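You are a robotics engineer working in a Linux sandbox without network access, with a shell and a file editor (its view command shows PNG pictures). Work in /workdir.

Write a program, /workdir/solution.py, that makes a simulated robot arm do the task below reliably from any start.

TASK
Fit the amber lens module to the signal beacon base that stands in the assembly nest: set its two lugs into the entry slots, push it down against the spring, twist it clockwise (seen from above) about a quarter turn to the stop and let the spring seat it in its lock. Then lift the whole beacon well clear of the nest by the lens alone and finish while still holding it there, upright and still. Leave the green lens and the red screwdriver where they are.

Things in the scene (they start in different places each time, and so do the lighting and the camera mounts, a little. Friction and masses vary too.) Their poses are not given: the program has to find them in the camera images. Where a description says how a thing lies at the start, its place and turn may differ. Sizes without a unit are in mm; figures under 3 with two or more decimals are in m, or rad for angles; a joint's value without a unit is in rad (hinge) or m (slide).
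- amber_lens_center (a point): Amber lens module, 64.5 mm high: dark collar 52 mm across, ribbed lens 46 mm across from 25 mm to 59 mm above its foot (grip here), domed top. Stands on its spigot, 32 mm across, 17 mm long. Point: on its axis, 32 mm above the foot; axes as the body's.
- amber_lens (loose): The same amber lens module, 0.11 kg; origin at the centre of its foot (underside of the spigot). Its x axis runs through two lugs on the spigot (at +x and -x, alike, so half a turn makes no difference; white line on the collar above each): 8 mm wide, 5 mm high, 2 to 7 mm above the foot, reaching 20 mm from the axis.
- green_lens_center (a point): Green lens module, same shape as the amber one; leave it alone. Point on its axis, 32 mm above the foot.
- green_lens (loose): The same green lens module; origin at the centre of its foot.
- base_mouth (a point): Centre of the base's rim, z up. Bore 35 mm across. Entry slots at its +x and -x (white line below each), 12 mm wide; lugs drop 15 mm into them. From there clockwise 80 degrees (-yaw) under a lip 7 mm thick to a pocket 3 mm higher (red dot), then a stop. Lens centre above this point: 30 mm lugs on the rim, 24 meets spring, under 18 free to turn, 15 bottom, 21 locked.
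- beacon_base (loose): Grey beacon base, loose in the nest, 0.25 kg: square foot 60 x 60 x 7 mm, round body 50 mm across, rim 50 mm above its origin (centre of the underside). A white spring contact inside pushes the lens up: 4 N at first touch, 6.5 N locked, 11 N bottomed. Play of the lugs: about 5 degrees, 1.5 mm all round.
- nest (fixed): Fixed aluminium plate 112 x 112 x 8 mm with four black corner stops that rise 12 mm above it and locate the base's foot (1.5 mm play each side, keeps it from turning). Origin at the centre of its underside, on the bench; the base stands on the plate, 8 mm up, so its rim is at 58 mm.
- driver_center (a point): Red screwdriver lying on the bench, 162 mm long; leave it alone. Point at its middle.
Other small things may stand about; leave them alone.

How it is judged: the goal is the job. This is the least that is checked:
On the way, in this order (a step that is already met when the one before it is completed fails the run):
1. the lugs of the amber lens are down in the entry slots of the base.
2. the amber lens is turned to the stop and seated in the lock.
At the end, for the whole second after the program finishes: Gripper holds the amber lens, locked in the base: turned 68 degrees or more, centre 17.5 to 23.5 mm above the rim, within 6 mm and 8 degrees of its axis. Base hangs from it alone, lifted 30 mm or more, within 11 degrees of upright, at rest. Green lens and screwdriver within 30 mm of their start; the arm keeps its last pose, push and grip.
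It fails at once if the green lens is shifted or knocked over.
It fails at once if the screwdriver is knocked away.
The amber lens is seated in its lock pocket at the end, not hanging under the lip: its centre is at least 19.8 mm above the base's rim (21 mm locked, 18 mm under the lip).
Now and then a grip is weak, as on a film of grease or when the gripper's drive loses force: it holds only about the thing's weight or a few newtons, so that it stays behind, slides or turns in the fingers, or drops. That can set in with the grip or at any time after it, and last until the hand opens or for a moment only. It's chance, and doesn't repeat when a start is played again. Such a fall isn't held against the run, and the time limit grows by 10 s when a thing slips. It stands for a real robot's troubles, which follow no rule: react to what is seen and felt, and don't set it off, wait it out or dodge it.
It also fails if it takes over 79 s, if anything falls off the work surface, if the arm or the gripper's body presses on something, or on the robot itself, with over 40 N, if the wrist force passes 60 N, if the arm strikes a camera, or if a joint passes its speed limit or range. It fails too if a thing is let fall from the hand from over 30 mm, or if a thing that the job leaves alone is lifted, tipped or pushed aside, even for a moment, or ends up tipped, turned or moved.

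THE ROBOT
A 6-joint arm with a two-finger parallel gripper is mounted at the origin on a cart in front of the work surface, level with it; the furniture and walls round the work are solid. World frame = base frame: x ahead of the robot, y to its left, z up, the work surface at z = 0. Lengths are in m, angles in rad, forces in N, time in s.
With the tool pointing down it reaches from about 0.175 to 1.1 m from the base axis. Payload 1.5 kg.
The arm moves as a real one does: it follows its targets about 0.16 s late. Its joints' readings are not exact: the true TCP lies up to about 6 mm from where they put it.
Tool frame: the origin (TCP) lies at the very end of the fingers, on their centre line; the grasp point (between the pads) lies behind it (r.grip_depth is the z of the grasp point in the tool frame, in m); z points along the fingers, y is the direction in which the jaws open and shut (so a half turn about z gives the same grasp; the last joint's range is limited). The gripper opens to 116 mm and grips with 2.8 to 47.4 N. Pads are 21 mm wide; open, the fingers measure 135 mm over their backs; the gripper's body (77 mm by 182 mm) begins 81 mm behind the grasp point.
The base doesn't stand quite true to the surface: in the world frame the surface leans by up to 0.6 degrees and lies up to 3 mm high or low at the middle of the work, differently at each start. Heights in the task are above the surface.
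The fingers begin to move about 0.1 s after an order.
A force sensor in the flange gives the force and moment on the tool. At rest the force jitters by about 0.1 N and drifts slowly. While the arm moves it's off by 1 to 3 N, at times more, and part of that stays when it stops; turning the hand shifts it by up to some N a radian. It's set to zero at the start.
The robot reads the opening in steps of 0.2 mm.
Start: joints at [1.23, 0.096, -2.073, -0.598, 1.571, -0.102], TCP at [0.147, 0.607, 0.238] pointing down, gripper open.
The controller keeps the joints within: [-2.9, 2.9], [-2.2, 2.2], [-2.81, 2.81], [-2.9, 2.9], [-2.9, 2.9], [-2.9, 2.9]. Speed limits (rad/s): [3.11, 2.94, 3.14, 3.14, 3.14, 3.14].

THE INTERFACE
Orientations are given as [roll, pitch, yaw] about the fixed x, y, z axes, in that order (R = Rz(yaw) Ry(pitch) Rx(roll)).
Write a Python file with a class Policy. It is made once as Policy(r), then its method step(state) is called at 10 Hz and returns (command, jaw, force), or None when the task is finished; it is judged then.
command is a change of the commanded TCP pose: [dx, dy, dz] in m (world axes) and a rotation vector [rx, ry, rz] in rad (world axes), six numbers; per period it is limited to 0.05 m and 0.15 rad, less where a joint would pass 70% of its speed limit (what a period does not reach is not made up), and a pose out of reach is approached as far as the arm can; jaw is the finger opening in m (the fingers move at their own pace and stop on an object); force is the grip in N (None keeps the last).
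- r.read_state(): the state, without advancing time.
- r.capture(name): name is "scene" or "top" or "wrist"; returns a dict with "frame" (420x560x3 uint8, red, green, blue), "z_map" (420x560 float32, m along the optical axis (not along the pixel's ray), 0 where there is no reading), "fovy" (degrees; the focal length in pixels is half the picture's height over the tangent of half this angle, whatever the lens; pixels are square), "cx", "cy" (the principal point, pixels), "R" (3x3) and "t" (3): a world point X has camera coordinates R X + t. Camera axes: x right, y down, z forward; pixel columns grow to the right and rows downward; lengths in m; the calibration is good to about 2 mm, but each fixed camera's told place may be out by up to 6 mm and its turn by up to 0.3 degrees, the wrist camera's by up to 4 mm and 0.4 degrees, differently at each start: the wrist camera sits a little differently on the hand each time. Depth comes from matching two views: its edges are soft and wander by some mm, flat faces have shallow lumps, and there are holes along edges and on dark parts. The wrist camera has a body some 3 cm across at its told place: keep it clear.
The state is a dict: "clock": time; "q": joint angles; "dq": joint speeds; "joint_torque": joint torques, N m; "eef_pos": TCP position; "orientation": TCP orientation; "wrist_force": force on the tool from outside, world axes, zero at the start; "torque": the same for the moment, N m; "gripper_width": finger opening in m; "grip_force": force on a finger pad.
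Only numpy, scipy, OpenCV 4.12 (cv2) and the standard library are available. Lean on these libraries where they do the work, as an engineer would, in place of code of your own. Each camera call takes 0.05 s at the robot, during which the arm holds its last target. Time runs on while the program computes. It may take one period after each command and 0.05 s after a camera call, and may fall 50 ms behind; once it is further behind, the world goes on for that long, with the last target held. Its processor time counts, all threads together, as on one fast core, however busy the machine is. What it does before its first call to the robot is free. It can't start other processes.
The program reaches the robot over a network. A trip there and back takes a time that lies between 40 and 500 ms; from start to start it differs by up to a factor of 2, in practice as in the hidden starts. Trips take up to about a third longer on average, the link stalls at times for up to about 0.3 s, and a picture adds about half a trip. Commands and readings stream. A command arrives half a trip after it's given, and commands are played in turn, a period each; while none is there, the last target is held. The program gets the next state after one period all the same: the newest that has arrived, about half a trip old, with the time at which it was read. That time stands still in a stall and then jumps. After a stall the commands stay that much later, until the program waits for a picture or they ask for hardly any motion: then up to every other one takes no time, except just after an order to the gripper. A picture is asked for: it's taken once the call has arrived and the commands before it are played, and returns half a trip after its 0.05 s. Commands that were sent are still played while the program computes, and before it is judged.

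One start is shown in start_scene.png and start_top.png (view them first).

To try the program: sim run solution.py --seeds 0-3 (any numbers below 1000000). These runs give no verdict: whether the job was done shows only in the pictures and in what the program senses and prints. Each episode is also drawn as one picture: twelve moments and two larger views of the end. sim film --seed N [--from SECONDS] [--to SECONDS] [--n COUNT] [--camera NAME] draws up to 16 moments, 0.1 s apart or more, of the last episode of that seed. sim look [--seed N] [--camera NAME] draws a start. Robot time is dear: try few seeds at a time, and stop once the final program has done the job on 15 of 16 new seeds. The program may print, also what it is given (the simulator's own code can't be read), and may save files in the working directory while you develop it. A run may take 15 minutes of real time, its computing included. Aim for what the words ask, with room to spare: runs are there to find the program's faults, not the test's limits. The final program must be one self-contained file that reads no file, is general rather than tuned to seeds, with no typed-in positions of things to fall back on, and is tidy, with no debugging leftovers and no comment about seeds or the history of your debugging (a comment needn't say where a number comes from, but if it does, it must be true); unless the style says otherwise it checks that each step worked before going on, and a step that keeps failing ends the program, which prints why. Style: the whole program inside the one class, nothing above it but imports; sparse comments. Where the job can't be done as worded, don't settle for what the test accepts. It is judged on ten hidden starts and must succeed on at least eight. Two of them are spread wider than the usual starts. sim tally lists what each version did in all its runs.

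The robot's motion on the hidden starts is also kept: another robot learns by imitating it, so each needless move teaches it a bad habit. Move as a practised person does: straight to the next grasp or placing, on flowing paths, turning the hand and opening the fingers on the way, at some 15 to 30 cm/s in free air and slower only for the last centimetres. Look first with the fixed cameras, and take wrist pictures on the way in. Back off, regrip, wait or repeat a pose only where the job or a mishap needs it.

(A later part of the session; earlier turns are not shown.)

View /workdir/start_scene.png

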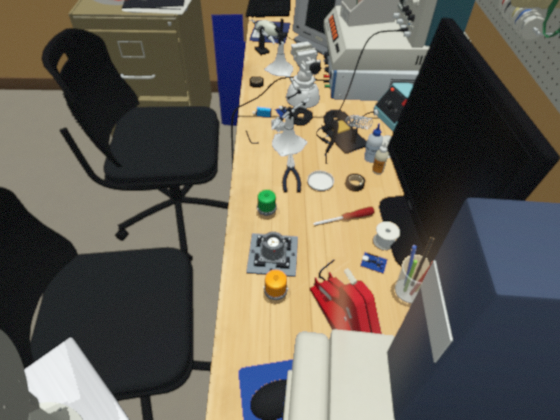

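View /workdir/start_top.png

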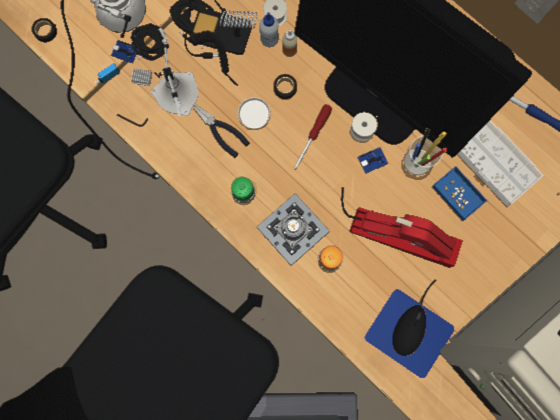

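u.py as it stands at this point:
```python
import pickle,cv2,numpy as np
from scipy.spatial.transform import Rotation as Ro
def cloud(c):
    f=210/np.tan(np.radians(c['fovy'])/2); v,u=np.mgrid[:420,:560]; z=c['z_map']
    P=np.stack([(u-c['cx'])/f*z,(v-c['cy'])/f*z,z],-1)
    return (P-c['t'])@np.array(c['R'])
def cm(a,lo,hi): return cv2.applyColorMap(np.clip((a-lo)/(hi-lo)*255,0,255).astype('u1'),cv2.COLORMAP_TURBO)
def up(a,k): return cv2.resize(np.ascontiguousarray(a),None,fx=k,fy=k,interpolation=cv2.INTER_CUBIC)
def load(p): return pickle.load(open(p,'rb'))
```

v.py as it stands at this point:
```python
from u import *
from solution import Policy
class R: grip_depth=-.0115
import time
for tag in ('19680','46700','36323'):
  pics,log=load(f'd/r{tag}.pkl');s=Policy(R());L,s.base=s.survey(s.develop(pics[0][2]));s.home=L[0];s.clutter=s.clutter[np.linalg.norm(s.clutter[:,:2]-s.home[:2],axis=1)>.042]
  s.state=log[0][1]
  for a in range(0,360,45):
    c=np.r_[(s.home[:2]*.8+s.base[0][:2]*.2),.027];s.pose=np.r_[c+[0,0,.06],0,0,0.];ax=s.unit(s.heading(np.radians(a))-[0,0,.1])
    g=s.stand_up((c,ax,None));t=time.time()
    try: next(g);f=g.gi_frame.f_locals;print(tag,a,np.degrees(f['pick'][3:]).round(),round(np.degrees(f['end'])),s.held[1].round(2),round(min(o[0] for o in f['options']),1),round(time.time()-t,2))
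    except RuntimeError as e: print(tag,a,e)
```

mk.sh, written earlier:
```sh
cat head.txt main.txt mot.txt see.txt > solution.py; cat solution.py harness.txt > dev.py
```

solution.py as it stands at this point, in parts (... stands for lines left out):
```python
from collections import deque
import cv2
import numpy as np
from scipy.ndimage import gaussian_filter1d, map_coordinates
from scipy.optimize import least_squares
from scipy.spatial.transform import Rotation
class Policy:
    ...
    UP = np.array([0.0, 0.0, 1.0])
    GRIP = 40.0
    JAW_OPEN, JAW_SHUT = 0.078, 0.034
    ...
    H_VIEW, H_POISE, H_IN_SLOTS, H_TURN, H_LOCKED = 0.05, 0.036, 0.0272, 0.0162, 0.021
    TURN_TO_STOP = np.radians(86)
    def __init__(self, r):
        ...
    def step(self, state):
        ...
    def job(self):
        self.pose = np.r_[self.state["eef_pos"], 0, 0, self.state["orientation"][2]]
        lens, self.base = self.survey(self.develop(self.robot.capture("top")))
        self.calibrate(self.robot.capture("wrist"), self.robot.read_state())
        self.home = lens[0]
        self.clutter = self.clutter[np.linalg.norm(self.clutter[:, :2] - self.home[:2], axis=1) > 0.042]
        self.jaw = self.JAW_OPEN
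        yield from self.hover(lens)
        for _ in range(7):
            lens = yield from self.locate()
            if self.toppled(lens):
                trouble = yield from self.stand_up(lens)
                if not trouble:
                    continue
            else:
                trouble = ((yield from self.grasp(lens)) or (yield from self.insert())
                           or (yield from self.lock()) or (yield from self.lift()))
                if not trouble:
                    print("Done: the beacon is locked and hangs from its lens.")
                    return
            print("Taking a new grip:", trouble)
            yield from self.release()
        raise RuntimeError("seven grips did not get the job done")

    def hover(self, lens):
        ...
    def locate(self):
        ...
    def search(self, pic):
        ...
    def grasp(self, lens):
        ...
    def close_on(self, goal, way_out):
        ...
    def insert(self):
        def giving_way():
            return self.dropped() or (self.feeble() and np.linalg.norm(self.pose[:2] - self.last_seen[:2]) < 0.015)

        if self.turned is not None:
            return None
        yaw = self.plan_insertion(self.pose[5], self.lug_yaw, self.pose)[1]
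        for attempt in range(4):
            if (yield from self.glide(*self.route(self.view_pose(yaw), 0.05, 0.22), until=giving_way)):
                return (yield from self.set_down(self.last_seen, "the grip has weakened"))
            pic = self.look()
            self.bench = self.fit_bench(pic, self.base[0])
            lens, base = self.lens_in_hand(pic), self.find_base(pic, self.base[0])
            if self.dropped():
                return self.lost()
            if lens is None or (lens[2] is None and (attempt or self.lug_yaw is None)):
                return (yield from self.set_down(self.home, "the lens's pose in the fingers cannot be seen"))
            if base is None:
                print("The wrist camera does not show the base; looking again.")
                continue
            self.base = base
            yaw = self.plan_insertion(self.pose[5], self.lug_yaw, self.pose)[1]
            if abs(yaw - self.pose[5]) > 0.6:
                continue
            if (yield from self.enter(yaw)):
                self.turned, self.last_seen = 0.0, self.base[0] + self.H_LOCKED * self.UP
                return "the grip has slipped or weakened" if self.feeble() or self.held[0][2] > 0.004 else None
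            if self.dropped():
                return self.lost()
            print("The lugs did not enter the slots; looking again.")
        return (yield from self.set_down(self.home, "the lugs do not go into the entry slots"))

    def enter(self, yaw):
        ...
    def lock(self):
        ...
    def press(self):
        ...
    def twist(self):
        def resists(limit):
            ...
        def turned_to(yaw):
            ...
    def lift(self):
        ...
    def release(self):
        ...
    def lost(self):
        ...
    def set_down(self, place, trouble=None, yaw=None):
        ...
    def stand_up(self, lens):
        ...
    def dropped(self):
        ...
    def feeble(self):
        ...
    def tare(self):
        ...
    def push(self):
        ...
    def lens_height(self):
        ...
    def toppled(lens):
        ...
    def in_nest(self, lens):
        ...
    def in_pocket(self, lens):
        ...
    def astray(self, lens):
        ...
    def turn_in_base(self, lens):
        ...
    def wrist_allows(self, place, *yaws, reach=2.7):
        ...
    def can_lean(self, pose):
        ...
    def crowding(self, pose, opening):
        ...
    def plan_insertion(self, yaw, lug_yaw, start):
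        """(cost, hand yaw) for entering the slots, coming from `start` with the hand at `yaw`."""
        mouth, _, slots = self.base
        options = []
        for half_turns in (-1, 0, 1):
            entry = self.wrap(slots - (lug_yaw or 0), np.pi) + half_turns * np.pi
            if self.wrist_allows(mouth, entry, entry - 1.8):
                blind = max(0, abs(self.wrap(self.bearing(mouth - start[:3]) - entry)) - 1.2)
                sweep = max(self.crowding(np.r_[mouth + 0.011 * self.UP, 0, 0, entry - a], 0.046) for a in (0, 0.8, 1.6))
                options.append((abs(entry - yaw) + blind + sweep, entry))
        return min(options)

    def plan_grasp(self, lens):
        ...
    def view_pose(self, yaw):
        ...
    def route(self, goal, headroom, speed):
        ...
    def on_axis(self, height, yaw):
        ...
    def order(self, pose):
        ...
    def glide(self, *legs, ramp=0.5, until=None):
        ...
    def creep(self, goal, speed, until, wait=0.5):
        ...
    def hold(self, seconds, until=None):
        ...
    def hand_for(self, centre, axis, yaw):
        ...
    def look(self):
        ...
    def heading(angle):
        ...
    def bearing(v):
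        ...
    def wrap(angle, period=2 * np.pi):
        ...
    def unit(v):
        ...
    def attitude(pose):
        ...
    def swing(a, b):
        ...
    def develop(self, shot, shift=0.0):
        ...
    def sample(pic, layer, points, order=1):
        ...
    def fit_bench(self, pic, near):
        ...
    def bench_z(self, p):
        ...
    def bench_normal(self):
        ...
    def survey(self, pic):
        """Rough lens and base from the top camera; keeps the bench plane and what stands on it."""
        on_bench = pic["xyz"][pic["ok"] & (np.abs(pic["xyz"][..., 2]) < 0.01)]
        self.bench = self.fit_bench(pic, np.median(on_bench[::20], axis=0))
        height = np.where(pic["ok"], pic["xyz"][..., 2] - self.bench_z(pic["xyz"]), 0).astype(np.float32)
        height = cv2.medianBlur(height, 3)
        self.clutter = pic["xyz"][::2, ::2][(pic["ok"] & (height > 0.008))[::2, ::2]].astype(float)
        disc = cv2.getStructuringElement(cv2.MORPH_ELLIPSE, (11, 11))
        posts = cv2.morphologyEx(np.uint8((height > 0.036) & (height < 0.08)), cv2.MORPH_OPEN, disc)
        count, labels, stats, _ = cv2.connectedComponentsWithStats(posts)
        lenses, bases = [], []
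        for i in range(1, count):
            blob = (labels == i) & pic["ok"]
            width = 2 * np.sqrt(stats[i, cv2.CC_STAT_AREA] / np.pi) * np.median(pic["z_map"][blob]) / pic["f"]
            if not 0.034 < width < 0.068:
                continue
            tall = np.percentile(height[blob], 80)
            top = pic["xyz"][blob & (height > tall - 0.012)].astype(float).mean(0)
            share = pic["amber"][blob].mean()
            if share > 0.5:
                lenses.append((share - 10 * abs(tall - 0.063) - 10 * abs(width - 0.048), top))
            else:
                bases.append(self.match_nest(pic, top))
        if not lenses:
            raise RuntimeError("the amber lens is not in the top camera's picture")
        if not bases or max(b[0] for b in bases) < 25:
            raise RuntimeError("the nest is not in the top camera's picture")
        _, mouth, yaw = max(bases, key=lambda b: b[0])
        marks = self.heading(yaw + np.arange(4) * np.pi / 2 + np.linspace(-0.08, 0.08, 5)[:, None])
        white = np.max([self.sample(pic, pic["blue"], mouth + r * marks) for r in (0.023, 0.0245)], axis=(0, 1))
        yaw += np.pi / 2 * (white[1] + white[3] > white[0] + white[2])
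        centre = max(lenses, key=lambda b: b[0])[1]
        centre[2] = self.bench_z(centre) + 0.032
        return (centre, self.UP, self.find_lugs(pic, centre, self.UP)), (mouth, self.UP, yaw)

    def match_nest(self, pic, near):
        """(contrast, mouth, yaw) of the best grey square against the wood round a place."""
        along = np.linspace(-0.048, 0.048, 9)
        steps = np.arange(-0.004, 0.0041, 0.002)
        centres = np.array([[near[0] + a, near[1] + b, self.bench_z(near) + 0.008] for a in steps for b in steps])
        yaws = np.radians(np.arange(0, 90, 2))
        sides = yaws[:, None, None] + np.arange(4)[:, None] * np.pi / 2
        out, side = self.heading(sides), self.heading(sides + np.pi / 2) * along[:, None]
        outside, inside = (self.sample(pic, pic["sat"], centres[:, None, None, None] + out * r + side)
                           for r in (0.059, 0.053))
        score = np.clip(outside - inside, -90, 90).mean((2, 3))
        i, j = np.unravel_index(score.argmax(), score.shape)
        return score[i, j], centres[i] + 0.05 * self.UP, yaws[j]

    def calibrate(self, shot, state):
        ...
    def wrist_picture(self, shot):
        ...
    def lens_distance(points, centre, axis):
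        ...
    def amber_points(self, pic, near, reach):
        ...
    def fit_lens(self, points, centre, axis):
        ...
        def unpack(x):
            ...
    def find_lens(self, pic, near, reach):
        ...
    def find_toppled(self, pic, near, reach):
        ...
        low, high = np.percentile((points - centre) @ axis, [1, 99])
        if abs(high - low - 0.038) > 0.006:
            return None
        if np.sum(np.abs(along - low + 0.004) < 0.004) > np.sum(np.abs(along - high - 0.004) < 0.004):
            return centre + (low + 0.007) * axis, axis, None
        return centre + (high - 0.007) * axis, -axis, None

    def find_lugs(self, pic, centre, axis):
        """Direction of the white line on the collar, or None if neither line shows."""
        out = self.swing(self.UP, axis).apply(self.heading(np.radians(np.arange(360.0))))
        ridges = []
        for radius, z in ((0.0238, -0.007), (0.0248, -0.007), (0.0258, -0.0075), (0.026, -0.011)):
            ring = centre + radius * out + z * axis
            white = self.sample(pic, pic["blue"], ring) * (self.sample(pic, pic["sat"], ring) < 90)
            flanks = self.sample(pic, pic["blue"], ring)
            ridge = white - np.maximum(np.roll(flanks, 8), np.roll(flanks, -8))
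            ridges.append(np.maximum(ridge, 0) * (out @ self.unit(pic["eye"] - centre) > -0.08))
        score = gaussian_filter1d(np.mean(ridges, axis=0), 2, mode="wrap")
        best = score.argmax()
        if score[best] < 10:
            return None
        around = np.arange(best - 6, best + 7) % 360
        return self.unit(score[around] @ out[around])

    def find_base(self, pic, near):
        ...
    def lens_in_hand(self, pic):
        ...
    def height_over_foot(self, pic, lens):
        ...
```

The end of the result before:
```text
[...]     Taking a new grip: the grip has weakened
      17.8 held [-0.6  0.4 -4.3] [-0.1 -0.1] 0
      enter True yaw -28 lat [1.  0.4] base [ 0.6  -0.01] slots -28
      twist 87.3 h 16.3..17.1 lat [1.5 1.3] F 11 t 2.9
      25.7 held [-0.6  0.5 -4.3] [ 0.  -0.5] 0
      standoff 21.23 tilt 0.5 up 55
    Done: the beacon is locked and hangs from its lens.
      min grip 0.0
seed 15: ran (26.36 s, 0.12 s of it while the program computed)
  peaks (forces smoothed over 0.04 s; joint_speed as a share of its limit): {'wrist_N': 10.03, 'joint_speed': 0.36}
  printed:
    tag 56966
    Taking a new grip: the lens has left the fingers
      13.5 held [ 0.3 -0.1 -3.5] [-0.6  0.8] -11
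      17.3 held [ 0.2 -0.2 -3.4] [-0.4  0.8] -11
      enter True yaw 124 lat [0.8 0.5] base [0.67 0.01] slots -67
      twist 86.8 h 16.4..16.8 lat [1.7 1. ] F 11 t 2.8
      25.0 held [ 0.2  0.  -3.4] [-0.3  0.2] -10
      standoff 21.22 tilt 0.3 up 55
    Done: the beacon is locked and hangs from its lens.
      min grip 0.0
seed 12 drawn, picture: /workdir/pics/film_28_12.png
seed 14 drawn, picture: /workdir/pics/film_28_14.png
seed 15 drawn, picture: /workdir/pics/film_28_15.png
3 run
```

```bash
cd /workdir; cat > chk.py <<'E'
from u import *
from solution import Policy
import glob,os,sys
np.set_printoptions(precision=1,suppress=True,linewidth=200)
fs=sorted(glob.glob('d/r*.pkl'),key=os.path.getmtime)[-int(sys.argv[1]):];T=[]
for f in fs:
  pics,log=load(f);s=Policy(None);top=s.develop(pics[0][2]);L,B=s.survey(top);s.calibrate(pics[1][2],log[0][1]);sc=s.match_nest(top,B[0])[0]
  pic=s.wrist_picture(pics[2][2]);s.bench=s.fit_bench(pic,L[0]);l=s.find_lens(pic,L[0],.15)
  for n,t,c in pics[3:]:
    if n!='wrist':continue
    pic=s.wrist_picture(c);s.bench=s.fit_bench(pic,B[0]);b=s.find_base(pic,B[0])
    if b:break
  e=lambda a,b:'%4.0f'%np.degrees(s.wrap(a-b,np.pi))
  Y=np.degrees([x[2][5] for x in log]);ph=[x[0].split('/')[0] for x in log]
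  ys=[Y[i] for i in range(len(log)-1) if ph[i]!=ph[i+1]]
  print(f[3:8],'lens',(L[0]-l[0])*1000,'lug','none' if L[2] is None else 'WRIST none' if l[2] is None else e(s.bearing(L[2]),s.bearing(l[2])),'base',(B[0]-b[0])*1000,e(B[2],b[2]),'nest %.0f'%sc,'yaws',np.array(ys).round())
  im=np.ascontiguousarray(top['frame'][...,::-1]);im=up(im,2)
  def px(X):
    c=(X-top['eye'])@top['R'].T;return (int(2*(c[0]/c[2]*top['f']+top['cx'])),int(2*(c[1]/c[2]*top['f']+top['cy'])))
  for i,x in enumerate(log):
    p=x[1]['eef_pos'].copy();p[2]=.06;cv2.circle(im,px(p),2,(255,0,0),-1)
    if i%5==0: cv2.line(im,px(p),px(p+.03*s.heading(x[1]['orientation'][2])),(0,0,0))
  im=im[260:660,350:770].copy();cv2.putText(im,f[3:8],(5,20),0,.7,(255,255,255),2);T.append(im)
while len(T)%4:T.append(T[0]*0)
cv2.imwrite('d/z.png',np.vstack([np.hstack(T[i:i+4]) for i in range(0,len(T),4)]))
E
python3 chk.py 16
```

View /workdir/d/z.png

```text
85673 lens [-2.4 -5.8 -1.5] lug none base [-1.4 -2.2 -0.7]   -2 nest 90 yaws [ -27.  -27.  -35. -118. -118.]
84132 lens [-7.1 -6.1  1.9] lug    8 base [-3.  -7.8  3.1]    0 nest 90 yaws [ 65.  53. 137.  53.  53.]
50729 lens [-8.   7.1 -1. ] lug    1 base [-9.   4.6 -1.2]   -1 nest 90 yaws [-27. -27.   6. -80. -80.]
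22123 lens [-0.4 -4.8  1.5] lug   -8 base [-0.4 -0.8  2.1]    1 nest 90 yaws [ -50.  -50.  -50. -144. -144.]
55659 lens [ -9.1  -0.2 -10.2] lug   -1 base [-10.   -1.2 -10.5]   -1 nest 90 yaws [53. 53. 89.  4.  4.]
48823 lens [-5.8 -5.5  1.1] lug none base [-4.6 -2.8  1.4]   -1 nest 90 yaws [157. 157.  74.  -5.  -5.]
32874 lens [-1.9 -1.9 -2.8] lug   -2 base [-2.4 -2.2 -2.7]   -3 nest 90 yaws [99. 99. 92.  6.  6.]
27091 lens [-3.7 -2.3 -8.4] lug none base [-3.2 -3.2 -7.3]    1 nest 90 yaws [157. 145. 151. 151. 151.  67.  67.]
46700 lens [-3.9 -9.3  0.6] lug none base [-3.8 -4.2  1.1]    1 nest 90 yaws [-27. -27. -20. -20. -20. -20.   9. -76. -76.]
06084 lens [ 3.1 -0.6 -5.1] lug    5 base [ 1.4 -2.2 -5.3]   -2 nest 90 yaws [-50. -50.   2. -85. -85.]
89869 lens [-4.3 -4.4 -3.2] lug none base [-3.8 -1.6 -3. ]    0 nest 90 yaws [  -4.  -15.  -19.  -34.  -34.  -34. -110. -110.]
04572 lens [-12.6  -0.3   1. ] lug none base [-13.2  -4.8   0.7]   -0 nest 90 yaws [134. 134.  89.  89. 112. 112.  77.  -8.  -8.]
36323 lens [-1.9 -1.2 -1.9] lug    6 base [-0.8 -3.  -1.7]   -0 nest 90 yaws [53. 42. 84. 84. 49. 49. 82. -3. -3.]
56966 lens [-6.1  3.4 -3.8] lug   10 base [-3.   1.8 -4.6]    1 nest 90 yaws [ 53.  53.  -1.  -1.  22.  22. 124.  37.  37.]
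19680 lens [-3.8  4.9 -8.2] lug    0 base [-3.   0.6 -8.4]   -2 nest 90 yaws [  76.   76.  114.  114.  114.  -99.  -30.  -48. -135. -135.]
14350 lens [-6.   5.5 -1.1] lug none base [-6.2  4.2 -2.1]   -1 nest 90 yaws [   8.   31.   85.   85.   85.   85.   85.   85.   85.  -28. -116. -116.]
```

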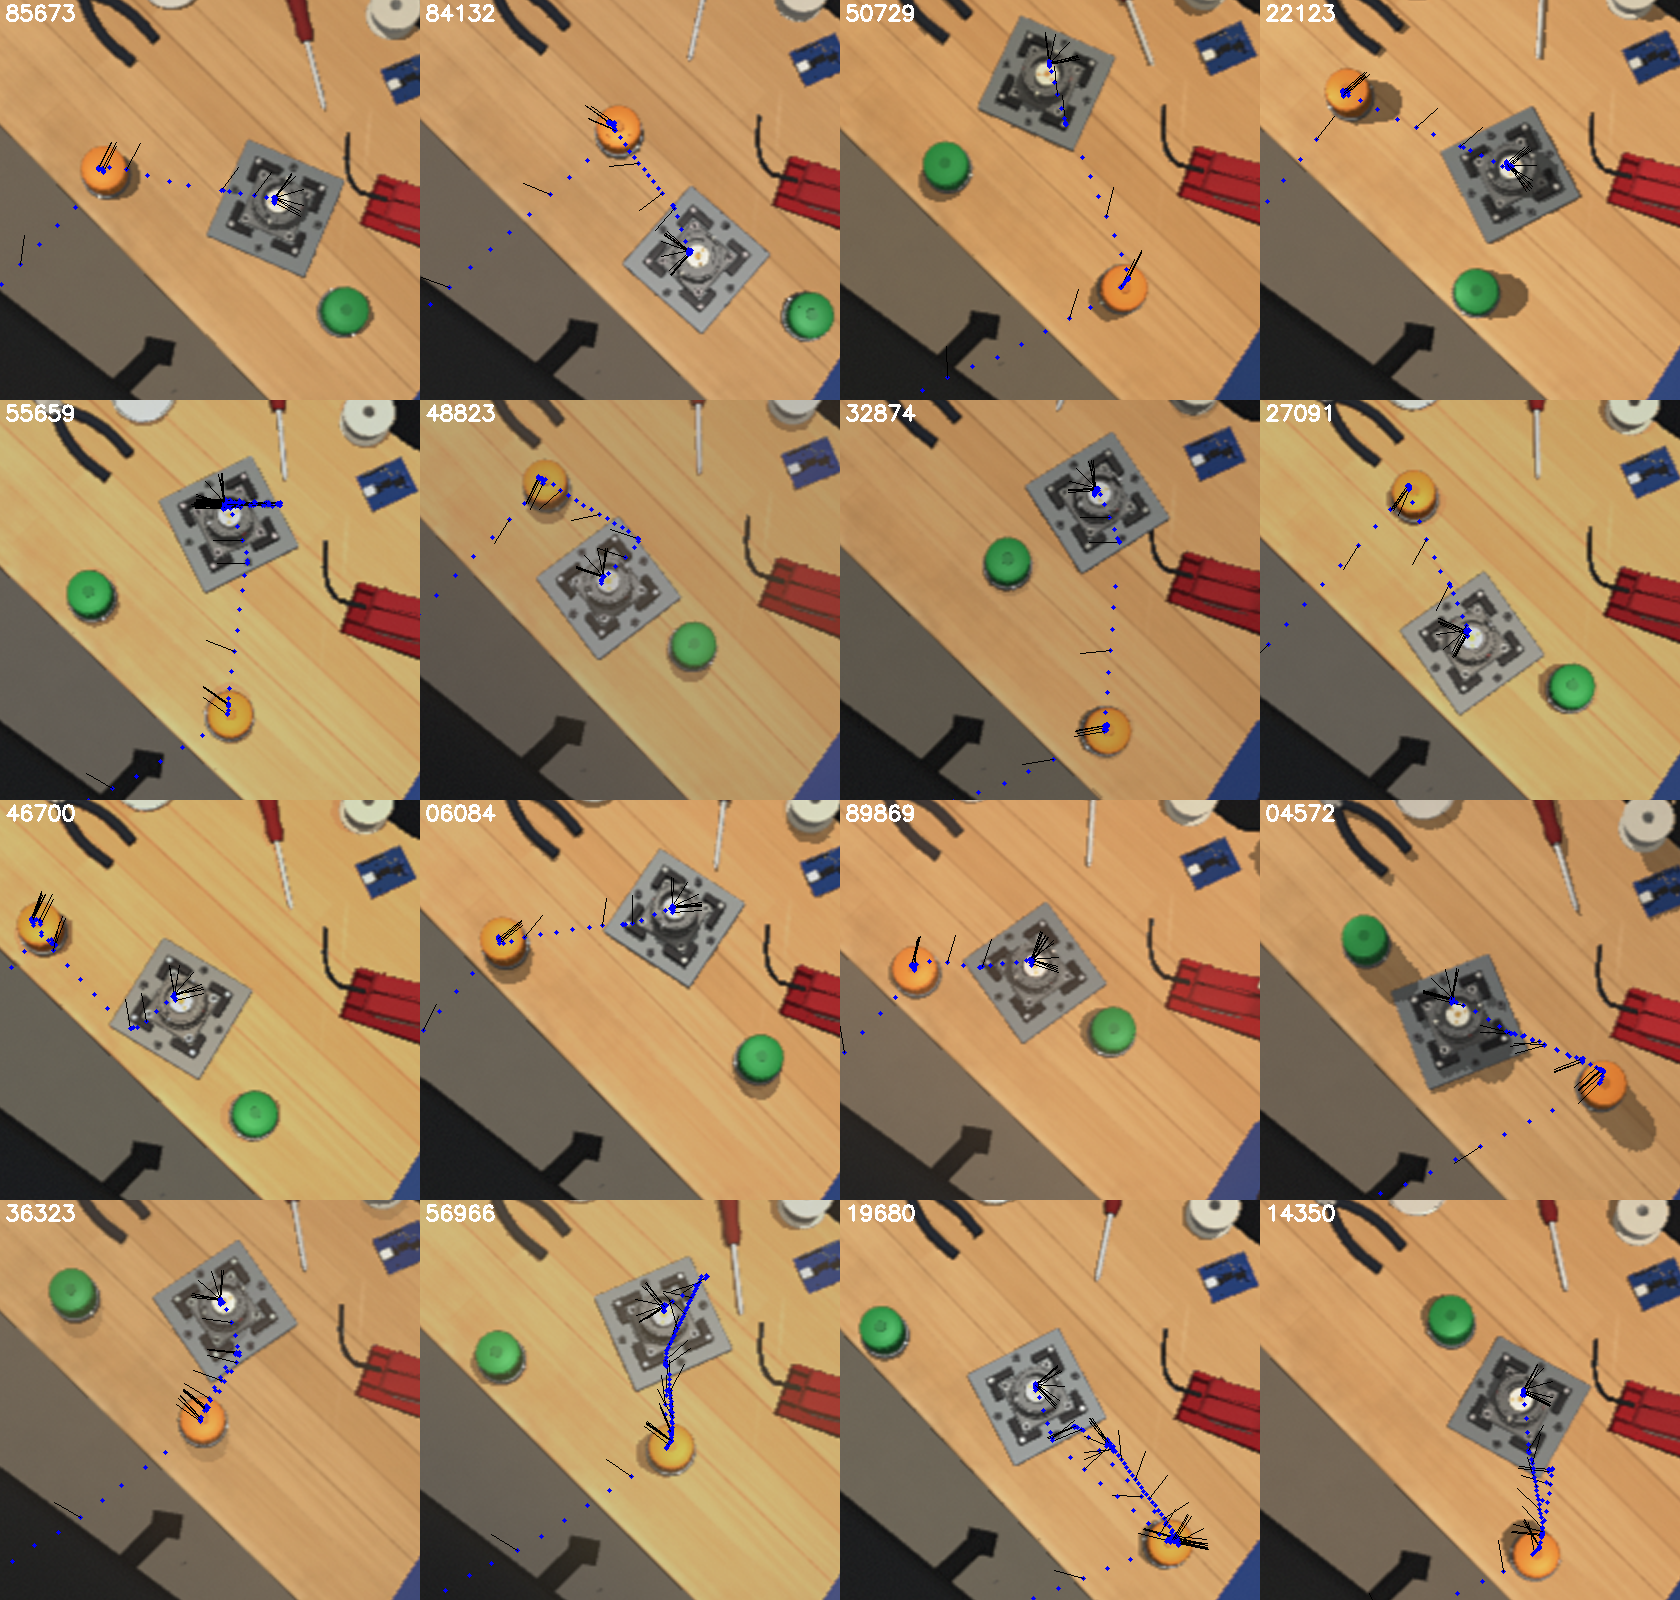

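```bash
cd /workdir; cat > v.py <<'E'
from u import *
from solution import *
import glob
np.set_printoptions(precision=0,suppress=True,linewidth=200)
def lugs(self,pic,centre,fl,rs):
    out=self.heading(np.radians(np.arange(360.)));R=[]
    for radius,z in rs:
        ring=centre+radius*out+z*self.UP;b=self.sample(pic,pic['blue'],ring)
        R.append(np.maximum(b*(self.sample(pic,pic['sat'],ring)<120)-np.maximum(np.roll(b,fl),np.roll(b,-fl)),0))
    sc=gaussian_filter1d(np.mean(R,0),2,mode='wrap');sc=sc[:180]+sc[180:];return sc.argmax(),sc.max()
for f in sorted(glob.glob('d/r*.pkl')):
  pics,log=load(f);s=Policy(None);top=s.develop(pics[0][2]);L,B=s.survey(top);s.calibrate(pics[1][2],log[0][1]);b0=s.bench
  pic=s.wrist_picture(pics[2][2]);s.bench=s.fit_bench(pic,L[0]);l=s.find_lens(pic,L[0],.15);t=np.degrees(s.bearing(l[2]));s.bench=b0
  P=s.amber_points(top,L[0],.05);P=P[P[:,2]>L[0][2]+.02];c2=np.r_[P[:,:2].mean(0),L[0][2]]
  o=[]
  for c in (L[0],c2):
    for fl,rs in ((8,((0.0238, -0.007), (0.0248, -0.007), (0.0258, -0.0075), (0.026, -0.011))),(12,[(r,-.007) for r in (.022,.0235,.025,.0265,.028)])):
      a,m=lugs(s,top,c,fl,rs);o.append('%4.0f(%2.0f)'%(s.wrap(a-t,180),m))
  print(f,*o)
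E
python3 v.py
```

```text
d/r04572.pkl    2( 8)    4( 6)    2( 8)    4( 6)
d/r06084.pkl    5(22)    6(22)    4(22)    4(21)
d/r14350.pkl    1(19)   -0(20)    1(15)   -0(20)
d/r19680.pkl  -64(31)  -63(22)  -63(30)   -0(21)
d/r22123.pkl   -8(37)   -8(31)   -8(36)   -8(31)
d/r27091.pkl   -1(15)   -1( 8)   -1(15)   -2( 8)
d/r32874.pkl   -1(35)   -1(24)   -1(36)   -1(24)
d/r36323.pkl    6(29)    5(24)    6(30)    5(23)
d/r46700.pkl   -5( 7)    6(12)   -4( 7)    6(12)
d/r48823.pkl   79(14)   79(17)   79(16)   79(17)
d/r50729.pkl    0(20)    1(19)    0(19)    0(19)
d/r55659.pkl   -1(39)   -1(20)   -1(36)   -1(24)
d/r56966.pkl   10(17)   10(18)   11(17)   10(18)
d/r84132.pkl    8(32)    7(25)    8(32)    7(26)
d/r85673.pkl   -7(14)   -8(28)   -7(14)   -8(28)
d/r89869.pkl    8(12)    7( 7)    8(10)    7( 7)
```

```bash
cd /workdir; python3 - <<'E'
exec(open('ed.py').read())
s=open('see.txt').read()
s=sub(s,"def find_lugs(self, pic, centre, axis):","def find_lugs(self, pic, centre, axis, contrast=10):")
s=sub(s,"score[best] < 10","score[best] < contrast")
s=sub(s,"self.find_lugs(pic, centre, self.UP))","self.find_lugs(pic, centre, self.UP, contrast=2))")
s=between(s,"            white = self.sample(pic, pic[\"blue\"], ring)","        score = gauss",'''            blue = self.sample(pic, pic["blue"], ring)
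            ridge = blue * (self.sample(pic, pic["sat"], ring) < 115) - np.maximum(np.roll(blue, 8), np.roll(blue, -8))
            ridges.append(np.maximum(ridge, 0) * (out @ self.unit(pic["eye"] - centre) > -0.08))
''')
s=sub(s,'np.abs(pic["xyz"][..., 2]) < 0.01)','np.abs(pic["xyz"][..., 2]) < 0.02)')
s=sub(s,"np.clip(outside - inside, -90, 90)","np.clip(outside - inside, -150, 150)")
open('see.txt','w').write(s)
s=open('main.txt').read()
s=sub(s,"""            yaw = self.plan_insertion(self.pose[5], self.lug_yaw, self.pose)[1]
            if abs(yaw""","""            yaw += self.wrap(base[2] - self.lug_yaw - yaw, np.pi)
            if not self.wrist_allows(base[0], yaw, yaw - 1.72, reach=2.86):
                yaw = self.plan_insertion(self.pose[5], self.lug_yaw, self.pose)[1]
            if abs(yaw""")
s=sub(s,"entry, entry - 1.8)","entry, entry - 1.72)")
s=sub(s,"abs(entry - yaw) + blind + sweep","abs(entry - yaw) + 1.5 * blind + sweep")
s=sub(s,"""        for _ in range(7):
            lens = yield from self.locate()
""","""        for grip in range(7):
            lens = yield from self.locate()
            if grip == 0:
                # The closer view of the lens shows how far the top camera's survey is off.
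                shift = np.clip(lens[0] - self.home, -0.015, 0.015)
                self.home, self.clutter, self.base = lens[0], self.clutter + shift, (self.base[0] + shift, *self.base[1:])
""")
open('main.txt','w').write(s)
E
sh mk.sh; python3 chk.py 16 | cut -c1-90
cat > v.py <<'E'
from u import *
from solution import *
import glob
# lug contrast on every logged wrist picture
import solution
G=solution.gaussian_filter1d
def spy(*a,**k):
    global sc; sc=G(*a,**k); return sc
solution.gaussian_filter1d=spy
for f in sorted(glob.glob('d/r*.pkl')):
  pics,log=load(f);s=Policy(None);s.calibrate(pics[1][2],log[0][1]);o=[]
  for n,t,c in pics[2:]:
    if n!='wrist':continue
    pic=s.wrist_picture(c);s.bench=s.fit_bench(pic,pic['tcp']);l=s.find_lens(pic,pic['tcp'],.1)
    if l: r=np.roll(sc,-sc.argmax());o.append('%.0f/%.0f'%(r[0],max(r[18:162].max(),r[198:342].max())))
  print(f,*o)
E
python3 v.py
```

```text
85673 lens [-2.4 -5.8 -1.4] lug   -8 base [-1.4 -2.2 -0.7]   -2 nest 118 yaws [ -27.  -27.
84132 lens [-7.1 -6.1  1.8] lug    8 base [-3.  -7.8  3.1]    0 nest 120 yaws [ 65.  53. 1
50729 lens [-8.   7.1 -1.1] lug    1 base [-9.   4.6 -1.2]   -1 nest 116 yaws [-27. -27.  
22123 lens [-0.4 -5.   1.7] lug   -8 base [-0.4 -0.8  2.1]    1 nest 119 yaws [ -50.  -50.
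55659 lens [ -9.1  -0.2 -10.4] lug   -1 base [-10.   -1.2 -10.7]   -1 nest 108 yaws [53. 5
48823 lens [-5.8 -5.5  1.2] lug   56 base [-4.6 -4.8  1.4]   -1 nest 109 yaws [157. 157.  
32874 lens [-1.9 -1.9 -2.8] lug   -2 base [-2.4 -2.2 -2.6]   -1 nest 125 yaws [99. 99. 92.
27091 lens [-3.7 -2.3 -8.3] lug   -1 base [-3.2 -3.2 -7.3]    1 nest 101 yaws [157. 145. 1
46700 lens [-3.9 -9.3  0.7] lug   -5 base [-3.8 -4.2  1.1]    1 nest 97 yaws [-27. -27. -2
06084 lens [ 3.1 -0.6 -5.2] lug    5 base [ 1.4 -2.2 -5.4]   -2 nest 119 yaws [-50. -50.  
89869 lens [-4.3 -4.4 -3.2] lug    7 base [-3.8 -1.6 -3.1]    0 nest 107 yaws [  -4.  -15.
04572 lens [-12.6  -0.3   1. ] lug    2 base [-13.2  -4.8   0.7]   -0 nest 118 yaws [134. 
36323 lens [-1.9 -1.2 -2. ] lug    6 base [-0.8 -3.  -1.8]    2 nest 111 yaws [53. 42. 84.
56966 lens [-6.1  3.4 -3.7] lug   10 base [-3.   1.8 -4.6]    1 nest 101 yaws [ 53.  53.  
19680 lens [-3.8  4.9 -8.2] lug  -64 base [-3.   0.6 -8.3]    0 nest 119 yaws [  76.   76.
14350 lens [-6.   5.5 -1.2] lug    2 base [-6.2  4.2 -2.1]    1 nest 122 yaws [   8.   31.
d/r04572.pkl 59/3 63/3 68/3 85/2 79/6
d/r06084.pkl 78/4 69/4 44/13
d/r14350.pkl 52/19 57/8 54/1 61/1 53/5 84/9
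d/r19680.pkl 58/8 74/7 76/13 75/14
d/r22123.pkl 50/4 44/21 52/22 53/19
d/r27091.pkl 64/8 80/8 57/9 77/28 76/25
d/r32874.pkl 54/15 69/15 64/9
d/r36323.pkl 69/8 58/1 83/2 71/3 48/2 57/9
d/r46700.pkl 58/5 59/3 58/2 45/13 57/17
d/r48823.pkl 53/7 50/10 69/6
d/r50729.pkl 67/2 69/5 70/3 66/13 68/13
d/r55659.pkl 84/4 87/4 87/4 82/4 86/5 90/7 85/6 89/4 83/4 72/5 89/7 91/12 89/10
d/r56966.pkl 37/4 45/4 46/11 74/18 51/4 52/14
d/r84132.pkl 71/9 44/21 50/2 50/2
d/r85673.pkl 56/3 49/20 54/14 55/15
d/r89869.pkl 67/2 55/15 68/6 82/21 83/19
```

```bash
cd /workdir; sed -i 's/contrast=10/contrast=22/' see.txt; sh mk.sh
cat dev.py > t1.py; cat >> t1.py <<'E'
_H=Policy
class Policy(_H):
    n=0
    def step(s,st):
        o=super().step(st)
        if o and s.where().startswith('lift'): s.n+=1
        if o and 11<=s.n<=13 and s.where().startswith('lift'): o=(o[0],.056,o[2])
        return o
E
cat dev.py > t2.py; cat >> t2.py <<'E'
_H=Policy
class Policy(_H):
    weak=0
    def step(s,st):
        if s.weak==1: st=dict(st,grip_force=40. if st['grip_force']>1 else 0.)
        o=super().step(st);w=s.where()
        if s.weak==0 and 'enter' in w: s.weak=1
        if s.weak==1 and 'release' in w: s.weak=2
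        if o and s.weak==1: o=(o[0],o[1],2.8)
        return o
E
cat dev.py > t3.py; cat >> t3.py <<'E'
_H=Policy
class Policy(_H):
    n=0
    def step(s,st):
        o=super().step(st)
        if o and 'enter' in s.where(): s.n+=1
        if o and 2<=s.n<=5 and 'enter' in s.where(): o=(o[0],.056,o[2])
        return o
    def find_toppled(s,*a):
        l=super().find_toppled(*a); print('  toppled',s.state['clock'],l and (l[0].round(3),l[1].round(2))); return l
E
sim run t1.py --seeds 16-17; sim run t2.py --seeds 18; sim run t3.py --seeds 19-20
```

```text
seed 16: ran (20.93 s, 0.11 s of it while the program computed)
  peaks (forces smoothed over 0.04 s; joint_speed as a share of its limit): {'wrist_N': 8.32, 'joint_speed': 0.35}
  printed:
    tag 73859
      7.5 held [-0.3  0.3 -3.1] [-0.5 -0.1] -24
      enter True yaw -28 lat [0.6 0.5] base [0.71 0.03] slots -52
      twist 87.9 h 16.7..17.0 lat [1.5 1. ] F 11 t 2.9
      15.2 held None [-0.5 -0.1] None
    Taking a new grip: the lens has left the fingers
      19.2 held [ 0.8  0.2 -3.3] [ 0.2 -0.2] -12
      standoff 21.15 tilt 0.3 up 53
      19.5 held [ 0.7  0.2 -3.3] [ 0.3 -0. ] -12
      standoff 21.04 tilt 0.3 up 53
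    Done: the beacon is locked and hangs from its lens.
      min grip 0.0
seed 17: ran (23.86 s, 0.17 s of it while the program computed)
  peaks (forces smoothed over 0.04 s; joint_speed as a share of its limit): {'wrist_N': 9.68, 'joint_speed': 0.35}
  printed:
    tag 34290
      8.0 held [-0.8  0.3 -3.2] [-0.8  0.1] -3
      enter True yaw -47 lat [0.1 0.8] base [0.6  0.06] slots -51
      twist 86.3 h 16.2..16.8 lat [1.3 1.4] F 12 t 2.7
      15.3 held None [-0.8  0.1] None
    Taking a new grip: the lens has left the fingers
    Taking a new grip: the grip has weakened
      22.4 held [ 1.1  0.3 -4.8] [1.2 0.1] -3
      standoff 21.44 tilt 1.2 up 56
    Done: the beacon is locked and hangs from its lens.
      min grip 0.0
seed 16 drawn, picture: /workdir/pics/film_30_16.png
seed 17 drawn, picture: /workdir/pics/film_30_17.png
2 run
seed 18: ran (23.32 s)
  peaks (forces smoothed over 0.04 s; joint_speed as a share of its limit): {'wrist_N': 13.62, 'joint_speed': 0.35}
  printed:
    tag 88966
      8.5 held [-0.8  0.3 -3. ] [-1.1 -0.2] 22
      enter True yaw 93 lat [1.2 0. ] base [0.66 0.03] slots -64
      12.4 held [-0.7  0.2 -6. ] [-0.5 -0.2] 22
    Taking a new grip: the lens slid up in the fingers
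      17.1 held [-0.9  0.5 -5.6] [-0.4 -1.4] 23
      twist 85.1 h 16.1..17.1 lat [1.6 1.4] F 6 t 2.8
      21.9 held [-0.9  0.4 -5.5] [-0.4 -0.7] 22
      standoff 21.23 tilt 0.7 up 58
    Done: the beacon is locked and hangs from its lens.
      min grip 39.7
seed 18 drawn, picture: /workdir/pics/film_31_18.png
1 run
seed 19: stopped at 18.37 s: the arm or the gripper's body pressed on something with over 40 N (gripper body/arm wrist3 on glue_gun_c11) (18.37 s, 0.29 s of it while the program computed)
  peaks (forces smoothed over 0.04 s; joint_speed as a share of its limit): {'wrist_N': 43.88, 'joint_speed': 0.37}
  printed:
    tag 75976
      8.7 held [ 0.2  0.1 -3.2] [-0.3 -0.6] 25
      enter False yaw 89 lat [0.8 0.6] base [0.7  0.04] slots -66
    Taking a new grip: the lens has left the fingers
      toppled 12.1083 None
      toppled 14.6 (array([ 0.593, -0.051,  0.027]), array([-0.77, -0.63, -0.1 ]))
      toppled 15.7333 (array([ 0.594, -0.05 ,  0.028]), array([-0.77, -0.63, -0.12]))
    The lens has fallen over; standing it up.
seed 20: ran (22.7 s, 0.07 s of it while the program computed)
  peaks (forces smoothed over 0.04 s; joint_speed as a share of its limit): {'wrist_N': 5.06, 'joint_speed': 0.29}
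  printed:
    tag 84086
      6.8 held [-0.1  0.1 -3.2] [-0.3  0.4] -37
      enter False yaw -6 lat [1.1 0.2] base [0.71 0.05] slots -43
    Taking a new grip: the lens has left the fingers
      toppled 9.925 None
      toppled 11.6833 None
      toppled 13.225 None
      toppled 14.7833 None
      toppled 16.125 None
      toppled 17.4833 None
      toppled 18.825 None
      toppled 20.1833 None
    Stopped: the amber lens cannot be found at rest
      min grip 0.0
seed 19 drawn, picture: /workdir/pics/film_33_19.png
seed 20 drawn, picture: /workdir/pics/film_33_20.png
2 run
```

View /workdir/pics/film_33_19.png

View /workdir/pics/film_33_20.png

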